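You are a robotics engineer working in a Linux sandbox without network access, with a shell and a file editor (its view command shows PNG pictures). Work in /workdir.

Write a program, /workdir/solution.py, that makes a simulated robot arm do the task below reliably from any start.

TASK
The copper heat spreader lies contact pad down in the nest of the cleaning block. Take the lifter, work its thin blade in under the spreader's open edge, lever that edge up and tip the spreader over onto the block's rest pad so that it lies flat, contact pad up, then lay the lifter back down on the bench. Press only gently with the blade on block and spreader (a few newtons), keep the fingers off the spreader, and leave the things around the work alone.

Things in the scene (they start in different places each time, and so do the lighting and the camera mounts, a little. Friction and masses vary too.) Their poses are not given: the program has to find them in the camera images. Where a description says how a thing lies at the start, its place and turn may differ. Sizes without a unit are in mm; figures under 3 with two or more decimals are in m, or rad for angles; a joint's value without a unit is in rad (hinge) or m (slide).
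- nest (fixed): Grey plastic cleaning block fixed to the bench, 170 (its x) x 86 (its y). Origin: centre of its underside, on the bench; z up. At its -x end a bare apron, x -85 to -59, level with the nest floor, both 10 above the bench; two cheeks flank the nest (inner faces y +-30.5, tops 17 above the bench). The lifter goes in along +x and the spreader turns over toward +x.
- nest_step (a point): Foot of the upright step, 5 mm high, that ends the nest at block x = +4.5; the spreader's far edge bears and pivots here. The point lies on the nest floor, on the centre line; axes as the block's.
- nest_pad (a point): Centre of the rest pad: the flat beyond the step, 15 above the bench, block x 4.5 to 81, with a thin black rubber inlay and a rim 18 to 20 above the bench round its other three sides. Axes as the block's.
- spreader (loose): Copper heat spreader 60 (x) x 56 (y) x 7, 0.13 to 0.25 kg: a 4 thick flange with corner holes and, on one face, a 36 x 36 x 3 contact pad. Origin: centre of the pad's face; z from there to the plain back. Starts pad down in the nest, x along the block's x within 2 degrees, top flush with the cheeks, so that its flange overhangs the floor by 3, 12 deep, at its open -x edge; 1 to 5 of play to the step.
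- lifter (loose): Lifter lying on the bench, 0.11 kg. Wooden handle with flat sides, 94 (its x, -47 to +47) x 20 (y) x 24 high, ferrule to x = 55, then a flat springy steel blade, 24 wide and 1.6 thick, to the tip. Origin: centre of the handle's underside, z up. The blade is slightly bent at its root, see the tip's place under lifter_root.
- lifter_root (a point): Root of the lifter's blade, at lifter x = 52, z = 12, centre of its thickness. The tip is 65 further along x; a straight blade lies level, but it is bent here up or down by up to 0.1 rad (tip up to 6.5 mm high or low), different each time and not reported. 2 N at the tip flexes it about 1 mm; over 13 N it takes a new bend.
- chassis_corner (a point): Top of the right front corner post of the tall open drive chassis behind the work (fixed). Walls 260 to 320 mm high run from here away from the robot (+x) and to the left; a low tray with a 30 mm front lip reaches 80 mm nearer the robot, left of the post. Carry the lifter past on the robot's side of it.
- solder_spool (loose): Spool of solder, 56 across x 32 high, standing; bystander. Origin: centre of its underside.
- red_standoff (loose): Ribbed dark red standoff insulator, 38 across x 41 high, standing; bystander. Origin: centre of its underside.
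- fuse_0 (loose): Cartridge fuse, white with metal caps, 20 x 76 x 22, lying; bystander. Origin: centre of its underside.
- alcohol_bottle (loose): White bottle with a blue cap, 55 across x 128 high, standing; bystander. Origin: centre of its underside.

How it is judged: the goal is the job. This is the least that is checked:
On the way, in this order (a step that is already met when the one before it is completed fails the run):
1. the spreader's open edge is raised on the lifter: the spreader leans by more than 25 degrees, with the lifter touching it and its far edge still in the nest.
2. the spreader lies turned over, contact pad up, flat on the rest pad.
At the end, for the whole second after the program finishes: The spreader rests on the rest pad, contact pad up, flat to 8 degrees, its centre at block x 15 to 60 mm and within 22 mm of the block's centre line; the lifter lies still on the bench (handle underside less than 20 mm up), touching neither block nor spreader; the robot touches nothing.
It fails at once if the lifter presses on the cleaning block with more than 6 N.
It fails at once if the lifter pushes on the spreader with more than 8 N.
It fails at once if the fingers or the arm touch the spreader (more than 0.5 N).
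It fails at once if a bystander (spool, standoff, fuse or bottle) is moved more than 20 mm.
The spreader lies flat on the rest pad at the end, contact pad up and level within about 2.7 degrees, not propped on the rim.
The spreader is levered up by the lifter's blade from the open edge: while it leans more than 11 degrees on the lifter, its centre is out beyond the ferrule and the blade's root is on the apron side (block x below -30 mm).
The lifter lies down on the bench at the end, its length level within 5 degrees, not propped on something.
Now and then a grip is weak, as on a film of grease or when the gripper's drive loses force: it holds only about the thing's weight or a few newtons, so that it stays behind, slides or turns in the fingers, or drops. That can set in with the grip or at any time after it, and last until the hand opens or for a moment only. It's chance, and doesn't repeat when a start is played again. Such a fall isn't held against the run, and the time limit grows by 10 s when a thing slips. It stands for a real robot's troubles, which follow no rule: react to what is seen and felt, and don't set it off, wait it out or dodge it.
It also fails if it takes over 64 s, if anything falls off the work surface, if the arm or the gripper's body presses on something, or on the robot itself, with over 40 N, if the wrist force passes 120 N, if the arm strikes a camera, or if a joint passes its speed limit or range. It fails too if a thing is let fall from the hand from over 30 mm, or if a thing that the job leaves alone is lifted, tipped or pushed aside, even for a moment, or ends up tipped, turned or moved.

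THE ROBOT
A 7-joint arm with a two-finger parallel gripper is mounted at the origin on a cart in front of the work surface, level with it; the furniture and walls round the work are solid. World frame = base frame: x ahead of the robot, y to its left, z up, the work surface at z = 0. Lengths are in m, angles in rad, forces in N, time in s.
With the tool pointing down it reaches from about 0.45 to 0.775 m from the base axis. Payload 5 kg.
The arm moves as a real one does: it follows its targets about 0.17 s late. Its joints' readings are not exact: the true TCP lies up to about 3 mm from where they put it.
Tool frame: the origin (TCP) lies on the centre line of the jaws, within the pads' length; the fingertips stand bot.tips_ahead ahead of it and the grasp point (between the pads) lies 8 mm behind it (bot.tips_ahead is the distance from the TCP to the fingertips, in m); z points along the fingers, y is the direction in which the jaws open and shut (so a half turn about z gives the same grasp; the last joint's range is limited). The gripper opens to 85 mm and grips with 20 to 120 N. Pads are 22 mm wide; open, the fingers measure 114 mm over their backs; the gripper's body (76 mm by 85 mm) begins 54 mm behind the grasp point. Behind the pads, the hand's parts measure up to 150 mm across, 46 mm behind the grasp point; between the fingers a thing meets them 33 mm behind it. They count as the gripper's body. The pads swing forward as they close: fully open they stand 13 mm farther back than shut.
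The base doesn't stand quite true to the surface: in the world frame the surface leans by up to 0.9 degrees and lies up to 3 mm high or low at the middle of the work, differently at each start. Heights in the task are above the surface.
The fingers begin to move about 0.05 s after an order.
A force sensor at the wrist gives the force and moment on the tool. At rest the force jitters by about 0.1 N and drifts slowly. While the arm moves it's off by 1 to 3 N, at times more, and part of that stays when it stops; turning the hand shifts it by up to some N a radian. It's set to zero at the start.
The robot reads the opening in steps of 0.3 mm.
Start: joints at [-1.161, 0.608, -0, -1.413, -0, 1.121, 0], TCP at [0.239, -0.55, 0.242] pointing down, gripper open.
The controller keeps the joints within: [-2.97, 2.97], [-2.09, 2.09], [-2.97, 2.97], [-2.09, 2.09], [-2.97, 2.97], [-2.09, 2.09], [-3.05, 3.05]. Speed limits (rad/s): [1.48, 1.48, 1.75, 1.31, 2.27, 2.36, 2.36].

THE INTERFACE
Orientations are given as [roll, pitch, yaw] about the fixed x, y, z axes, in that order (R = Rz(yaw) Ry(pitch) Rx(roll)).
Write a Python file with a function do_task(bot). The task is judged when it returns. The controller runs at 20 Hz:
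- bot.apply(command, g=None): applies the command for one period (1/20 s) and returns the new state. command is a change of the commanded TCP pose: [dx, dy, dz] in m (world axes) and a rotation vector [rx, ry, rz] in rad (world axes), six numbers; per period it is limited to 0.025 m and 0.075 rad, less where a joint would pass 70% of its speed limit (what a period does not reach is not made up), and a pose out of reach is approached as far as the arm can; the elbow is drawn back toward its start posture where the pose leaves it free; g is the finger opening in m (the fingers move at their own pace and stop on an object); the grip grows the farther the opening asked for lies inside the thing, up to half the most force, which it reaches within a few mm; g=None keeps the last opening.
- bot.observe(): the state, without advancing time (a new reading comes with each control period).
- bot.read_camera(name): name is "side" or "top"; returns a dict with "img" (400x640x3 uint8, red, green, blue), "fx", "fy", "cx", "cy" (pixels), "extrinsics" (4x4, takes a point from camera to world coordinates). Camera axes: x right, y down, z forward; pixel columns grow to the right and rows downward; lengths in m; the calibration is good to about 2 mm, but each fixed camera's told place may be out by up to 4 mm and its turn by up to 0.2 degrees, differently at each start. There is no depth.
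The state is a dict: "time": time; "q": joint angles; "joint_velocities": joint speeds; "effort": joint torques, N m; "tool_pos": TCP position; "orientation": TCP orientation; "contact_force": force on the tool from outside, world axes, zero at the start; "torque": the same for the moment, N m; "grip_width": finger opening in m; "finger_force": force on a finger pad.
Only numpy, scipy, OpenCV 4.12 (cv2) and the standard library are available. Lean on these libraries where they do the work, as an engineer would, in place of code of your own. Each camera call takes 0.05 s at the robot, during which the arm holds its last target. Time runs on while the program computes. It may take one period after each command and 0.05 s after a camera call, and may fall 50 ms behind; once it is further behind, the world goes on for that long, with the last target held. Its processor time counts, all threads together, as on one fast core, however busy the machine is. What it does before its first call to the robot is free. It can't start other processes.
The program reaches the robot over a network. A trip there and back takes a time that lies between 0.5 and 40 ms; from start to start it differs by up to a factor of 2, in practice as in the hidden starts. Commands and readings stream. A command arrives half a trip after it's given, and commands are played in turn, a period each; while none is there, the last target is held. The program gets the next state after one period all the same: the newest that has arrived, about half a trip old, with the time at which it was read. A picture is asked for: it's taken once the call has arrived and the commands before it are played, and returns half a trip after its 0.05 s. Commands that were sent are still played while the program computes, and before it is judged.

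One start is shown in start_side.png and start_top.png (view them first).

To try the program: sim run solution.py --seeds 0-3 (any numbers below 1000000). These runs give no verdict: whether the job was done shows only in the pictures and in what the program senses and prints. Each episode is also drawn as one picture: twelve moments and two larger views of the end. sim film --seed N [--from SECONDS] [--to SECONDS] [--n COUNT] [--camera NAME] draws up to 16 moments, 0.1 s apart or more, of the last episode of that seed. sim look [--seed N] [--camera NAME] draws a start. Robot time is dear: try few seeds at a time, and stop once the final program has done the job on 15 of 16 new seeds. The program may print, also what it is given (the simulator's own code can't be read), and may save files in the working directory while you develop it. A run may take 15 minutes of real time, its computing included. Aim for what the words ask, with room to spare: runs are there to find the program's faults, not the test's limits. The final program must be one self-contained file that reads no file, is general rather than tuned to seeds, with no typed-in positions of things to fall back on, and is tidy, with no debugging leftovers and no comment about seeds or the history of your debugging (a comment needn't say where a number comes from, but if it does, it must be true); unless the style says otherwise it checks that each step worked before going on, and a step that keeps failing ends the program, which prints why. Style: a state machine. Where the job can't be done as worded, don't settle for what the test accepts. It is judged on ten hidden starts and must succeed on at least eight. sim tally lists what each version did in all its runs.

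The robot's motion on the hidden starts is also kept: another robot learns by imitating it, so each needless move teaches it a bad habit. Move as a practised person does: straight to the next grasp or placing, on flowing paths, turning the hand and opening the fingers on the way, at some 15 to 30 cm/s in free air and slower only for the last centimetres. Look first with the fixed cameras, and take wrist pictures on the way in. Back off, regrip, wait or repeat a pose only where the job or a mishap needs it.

View /workdir/start_side.png

View /workdir/start_top.png

```bash
cd /workdir; ls -la; sim --help; sim run --help; sim look --help; sim film --help; nproc; python3 -V
```

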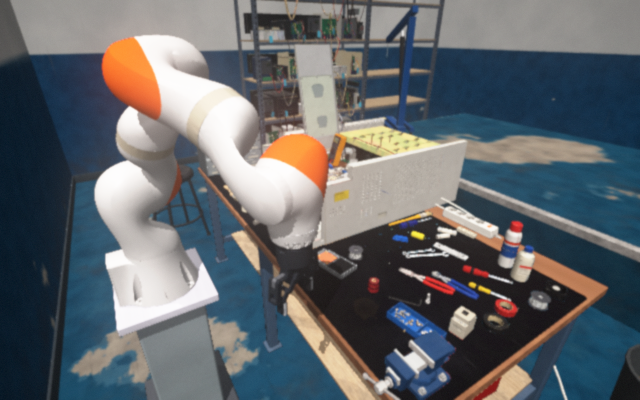

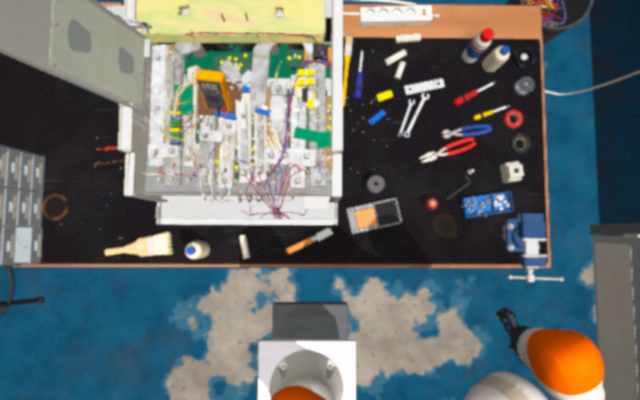

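```text
total 752
drwxr-xr-x  3 agent agent   4096 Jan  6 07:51 .
drwxr-xr-x 23 root  root    4096 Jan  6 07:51 ..
drwxr-xr-x  2 agent agent   4096 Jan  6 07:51 pics
-rw-r--r--  1 agent agent 369847 Jan  1  1970 start_side.png
-rw-r--r--  1 agent agent 384425 Jan  1  1970 start_top.png
usage: sim [-h] {run,look,film,tally} ...

positional arguments:
  {run,look,film,tally}

options:
  -h, --help            show this help message and exit
usage: sim run [-h] [--seeds SEEDS] [--film] program

positional arguments:
  program

options:
  -h, --help     show this help message and exit
  --seeds SEEDS
  --film
usage: sim look [-h] [--seed SEED] [--camera CAMERA]

options:
  -h, --help       show this help message and exit
  --seed SEED
  --camera CAMERA
usage: sim film [-h] [--seed SEED] [--from START] [--to STOP] [--n N]
                [--camera CAMERA]

options:
  -h, --help       show this help message and exit
  --seed SEED
  --from START
  --to STOP
  --n N
  --camera CAMERA
4
Python 3.13.15
```

```bash
cd /workdir; for s in 0 1 2 3; do sim look --seed $s; done; ls pics; python3 -c "
import cv2
a=cv2.imread('start_top.png')[160:290,260:460];b=cv2.imread('start_side.png')[220:320,270:420]
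cv2.imwrite('z.png',cv2.resize(a,None,fx=6,fy=6,interpolation=cv2.INTER_CUBIC))
cv2.imwrite('z2.png',cv2.resize(b,None,fx=7,fy=7,interpolation=cv2.INTER_CUBIC))"; sim tally
```

View /workdir/z.png

View /workdir/z2.png

```text
picture: /workdir/pics/look_1.png
picture: /workdir/pics/look_2.png
picture: /workdir/pics/look_3.png
picture: /workdir/pics/look_4.png
look_1.png
look_2.png
look_3.png
look_4.png
no runs yet
```

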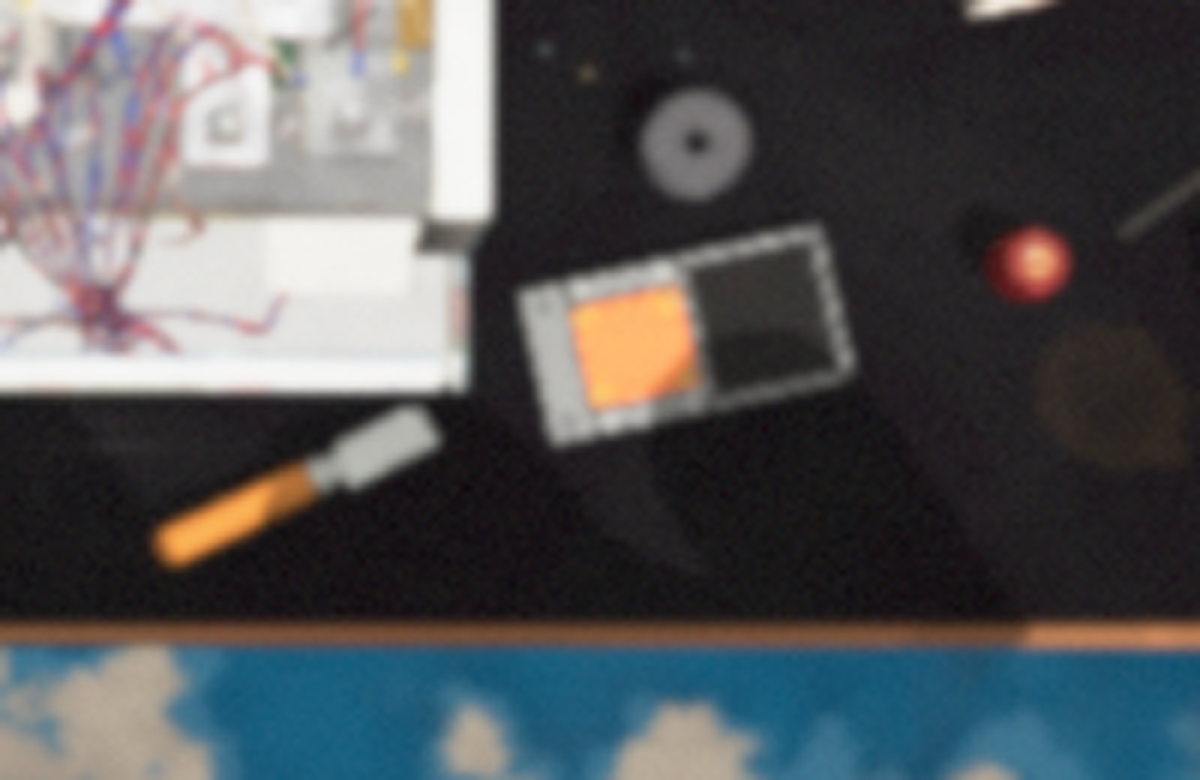

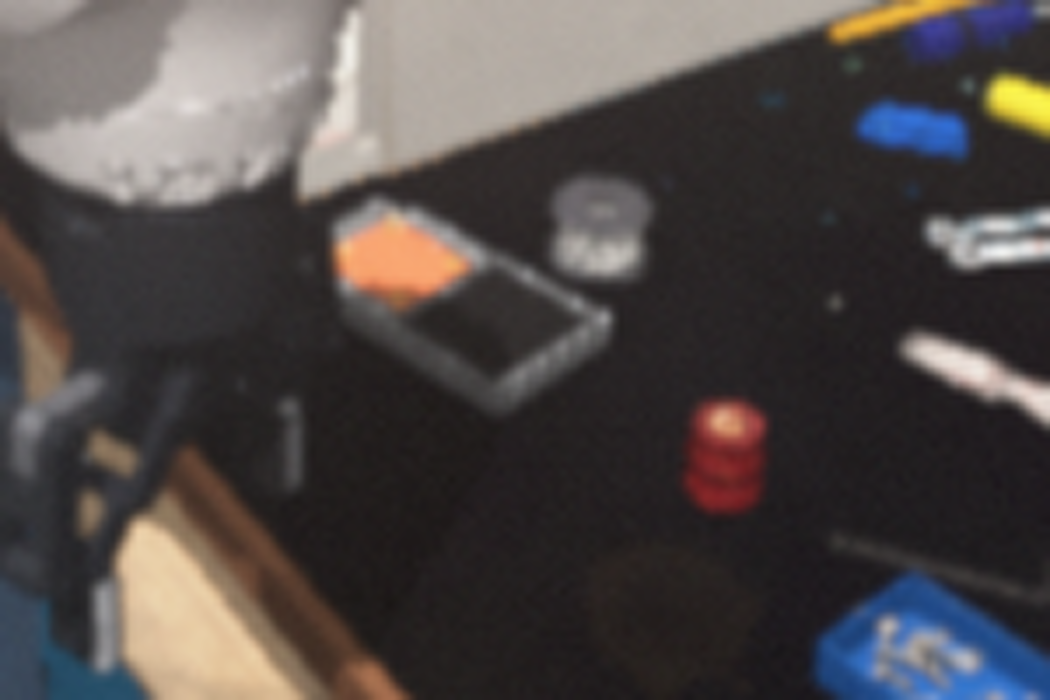

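View /workdir/pics/look_1.png

```bash
cd /workdir; python3 -c "
import cv2
print(cv2.imread('pics/look_1.png').shape)"; sim look --seed 4 --camera top; python3 -c "
import cv2
print(cv2.imread('pics/look_5.png').shape)"; python3 -c "import matplotlib, mujoco"; pip list 2>/dev/null
```

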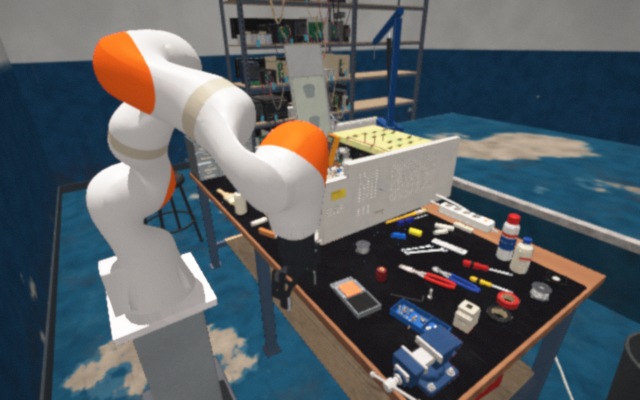

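```text
(400, 640, 3)
picture: /workdir/pics/look_5.png
(400, 640, 3)
Traceback (most recent call last):
  File "<string>", line 1, in <module>
    import matplotlib, mujoco
ModuleNotFoundError: No module named 'matplotlib'
```

```bash
cd /workdir; mkdir -p data; cat > grab.py <<'E'
import numpy as np, pickle, time, os
def do_task(bot):
    d={'s':bot.observe(),'tips':bot.tips_ahead}
    d['top']=[bot.read_camera('top') for _ in range(3)]
    d['side']=[bot.read_camera('side') for _ in range(2)]
    n=len([f for f in os.listdir('/workdir/data')])
    name='/workdir/data/g_%d.pkl'%time.time_ns()
    pickle.dump(d,open(name,'wb'))
    print(name,d['s'],d['tips'],[a for a in dir(bot) if a[0]!='_'])
    for c in('top','side'):print({k:v for k,v in d[c][0].items() if k!='img'})
E
time sim run grab.py --seeds 0-11 > grab.log; head -60 grab.log; ls data pics
```

```text
seed 0: ran (1.71 s, 0.08 s of it while the program computed)
  peaks (forces smoothed over 0.04 s; joint_speed as a share of its limit): {'wrist_N': 0.04, 'joint_speed': 0.0}
  printed:
    /workdir/data/g_1799222293478373977.pkl {'time': 0.0, 'q': array([-1.16100576e+00,  6.07796968e-01,  1.10317382e-05, -1.41319755e+00,
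            4.22547558e-09,  1.12058375e+00,  1.07586510e-05]), 'joint_velocities': array([-8.33648445e-04, -4.20323808e-05, -5.62001338e-04,  1.76225097e-04,
            1.73348414e-04,  4.50453604e-04,  1.70291189e-04]), 'effort': array([-2.09473093e-01, -5.79352713e+01, -5.55697326e-01,  2.40558290e+01,
           -6.60815763e-01, -3.02484482e-02,  4.48552588e-02]), 'tool_pos': array([ 0.23905356, -0.55031447,  0.2423238 ]), 'orientation': array([-3.14158635e+00, -1.43862274e-05, -1.16100746e+00]), 'contact_force': array([0., 0., 0.]), 'torque': array([-0.0041746 , -0.00270029, -0.00627926]), 'finger_force': 0.0, 'grip_width': 0.085263} 0.011 ['MotionError', 'apply', 'observe', 'read_camera', 'tips_ahead']
    {'fx': 435.9330527830077, 'fy': 435.9330527830077, 'cx': 320.9671566347995, 'cy': 196.23462693164848, 'extrinsics': array([[ 0.00409913, -0.99684266,  0.07929635,  0.51628216],
           [-0.99997041, -0.00356994,  0.00681426, -0.03996704],
           [-0.00650966, -0.07932194, -0.9968278 ,  1.4792077 ],
           [ 0.        ,  0.        ,  0.        ,  1.        ]])}
    {'fx': 334.8657925801989, 'fy': 334.8657925801989, 'cx': 315.3425277680241, 'cy': 203.24194089785001, 'extrinsics': array([[ 0.83324162, -0.25793696,  0.48905719, -0.03672098],
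           [-0.55234874, -0.34851053,  0.75726566, -1.05249623],
           [-0.02488522, -0.90111538, -0.43286463,  0.73868716],
           [ 0.        ,  0.        ,  0.        ,  1.        ]])}
seed 1: ran (1.71 s, 0.12 s of it while the program computed)
  peaks (forces smoothed over 0.04 s; joint_speed as a share of its limit): {'wrist_N': 0.03, 'joint_speed': 0.0}
  printed:
    /workdir/data/g_1799222293385943117.pkl {'time': 0.0, 'q': array([-1.16099878e+00,  6.07803342e-01,  1.30708648e-06, -1.41320446e+00,
            1.93379100e-06,  1.12060213e+00, -2.94269067e-06]), 'joint_velocities': array([-0.00050903,  0.00015452,  0.00060779,  0.00076363,  0.00029015,
            0.00036515,  0.00040632]), 'effort': array([ 6.60436515e-01, -5.80083952e+01, -1.22500752e-01,  2.40604255e+01,
           -5.79248636e-01, -1.55796934e-03,  4.41002648e-02]), 'tool_pos': array([ 0.23904919, -0.55030629,  0.24231748]), 'orientation': array([-3.14159017e+00,  1.72738506e-05, -1.16099560e+00]), 'contact_force': array([0., 0., 0.]), 'torque': array([ 0.00619644, -0.01417716,  0.00419446]), 'finger_force': 0.0, 'grip_width': 0.085263} 0.011 ['MotionError', 'apply', 'observe', 'read_camera', 'tips_ahead']
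    {'fx': 435.9330527830077, 'fy': 435.9330527830077, 'cx': 320.9671566347995, 'cy': 196.23462693164848, 'extrinsics': array([[-0.01927313, -0.99891452,  0.04240662,  0.53645538],
           [-0.99978293,  0.01891941, -0.00872671, -0.03785229],
           [ 0.00791493, -0.04256561, -0.99906232,  1.47441465],
           [ 0.        ,  0.        ,  0.        ,  1.        ]])}
    {'fx': 334.8657925801989, 'fy': 334.8657925801989, 'cx': 315.3425277680241, 'cy': 203.24194089785001, 'extrinsics': array([[ 0.83968275, -0.27220217,  0.46993495, -0.00979806],
           [-0.542744  , -0.39030019,  0.74370338, -1.04046105],
           [-0.01902197, -0.87952927, -0.47546443,  0.77563761],
           [ 0.        ,  0.        ,  0.        ,  1.        ]])}
seed 2: ran (1.6 s)
  peaks (forces smoothed over 0.04 s; joint_speed as a share of its limit): {'wrist_N': 0.02, 'joint_speed': 0.0}
  printed:
    /workdir/data/g_1799222296754680739.pkl {'time': 0.0, 'q': array([-1.16098935e+00,  6.07803608e-01,  5.65139131e-06, -1.41319811e+00,
           -5.60385488e-06,  1.12060764e+00,  1.67462823e-06]), 'joint_velocities': array([ 3.97764250e-04,  2.54825434e-04,  4.89378490e-04, -5.64274761e-04,
            3.64123608e-04,  2.49803311e-04,  5.18442469e-05]), 'effort': array([-4.12542984e-01, -5.79049555e+01, -7.00562843e-01,  2.40629141e+01,
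           -6.56599215e-01, -2.82251811e-02, -7.82736225e-03]), 'tool_pos': array([ 0.23905533, -0.55030505,  0.24231961]), 'orientation': array([ 3.14159084e+00,  1.67061860e-05, -1.16098395e+00]), 'contact_force': array([0., 0., 0.]), 'torque': array([ 0.00156055,  0.0081415 , -0.00443417]), 'finger_force': 0.0, 'grip_width': 0.085263} 0.011 ['MotionError', 'apply', 'observe', 'read_camera', 'tips_ahead']
    {'fx': 435.9330527830077, 'fy': 435.9330527830077, 'cx': 320.9671566347995, 'cy': 196.23462693164848, 'extrinsics': array([[-0.02904998, -0.99649638,  0.0784287 ,  0.49870767],
           [-0.99946499,  0.03013674,  0.01270847, -0.06123926],
           [-0.01502753, -0.07801756, -0.99683872,  1.49918201],
           [ 0.        ,  0.        ,  0.        ,  1.        ]])}
    {'fx': 334.8657925801989, 'fy': 334.8657925801989, 'cx': 315.3425277680241, 'cy': 203.24194089785001, 'extrinsics': array([[ 0.84307688, -0.24563364,  0.47841979, -0.01685466],
           [-0.53736474, -0.34926559,  0.76762796, -1.05524151],
           [-0.02145967, -0.90425531, -0.4264526 ,  0.74918803],
           [ 0.        ,  0.        ,  0.        ,  1.        ]])}
seed 3: ran (1.72 s, 0.13 s of it while the program computed)
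  peaks (forces smoothed over 0.04 s; joint_speed as a share of its limit): {'wrist_N': 0.04, 'joint_speed': 0.0}
  printed:
    /workdir/data/g_1799222292121039910.pkl {'time': 0.0, 'q': array([-1.16099613e+00,  6.07802264e-01, -1.28769495e-06, -1.41319896e+00,
            1.11921357e-05,  1.12059833e+00,  4.01407601e-06]), 'joint_velocities': array([-1.38808963e-05,  4.97260536e-04, -1.65298100e-04,  2.96828843e-04,
            9.07365587e-05,  6.50528265e-04, -2.20213818e-04]), 'effort': array([-8.77645635e-01, -5.82461341e+01, -9.29184495e-01,  2.38694816e+01,
           -6.76428356e-01,  2.80693869e-02,  5.41754690e-02]), 'tool_pos': array([ 0.23905302, -0.55030873,  0.24232011]), 'orientation': array([-3.14158331e+00,  6.89902304e-06, -1.16100607e+00]), 'contact_force': array([0., 0., 0.]), 'torque': array([-0.004124  , -0.0057331 , -0.00876691]), 'finger_force': 0.0, 'grip_width': 0.085263} 0.011 ['MotionError', 'apply', 'observe', 'read_camera', 'tips_ahead']
    {'fx': 435.9330527830077, 'fy': 435.9330527830077, 'cx': 320.9671566347995, 'cy': 196.23462693164848, 'extrinsics': array([[-0.01248356, -0.99691475,  0.07749282,  0.49590802],
           [-0.99988233,  0.0131365 ,  0.00792171, -0.05263227],
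           [-0.00891525, -0.07738481, -0.99696144,  1.49155895],
           [ 0.        ,  0.        ,  0.        ,  1.        ]])}
    {'fx': 334.8657925801989, 'fy': 334.8657925801989, 'cx': 315.3425277680241, 'cy': 203.24194089785001, 'extrinsics': array([[ 0.84687987, -0.20446052,  0.49090771, -0.04841441],
           [-0.53049312, -0.38910637,  0.75310908, -1.05396694],
           [ 0.03703424, -0.89821608, -0.43799125,  0.74180752],
           [ 0.        ,  0.        ,  0.        ,  1.        ]])}
data:
g_1799222292121039910.pkl
g_1799222293385943117.pkl
g_1799222293478373977.pkl
g_1799222296754680739.pkl
g_1799222305266087539.pkl
g_1799222312819949691.pkl
g_1799222312843385941.pkl
g_1799222320352515124.pkl
g_1799222321116406861.pkl
g_1799222327052244320.pkl
g_1799222327294196880.pkl
g_1799222331069929137.pkl

pics:
look_1.png
look_2.png
look_3.png
look_4.png
look_5.png

real	1m30.250s
user	0m0.040s
sys	0m0.013s
```

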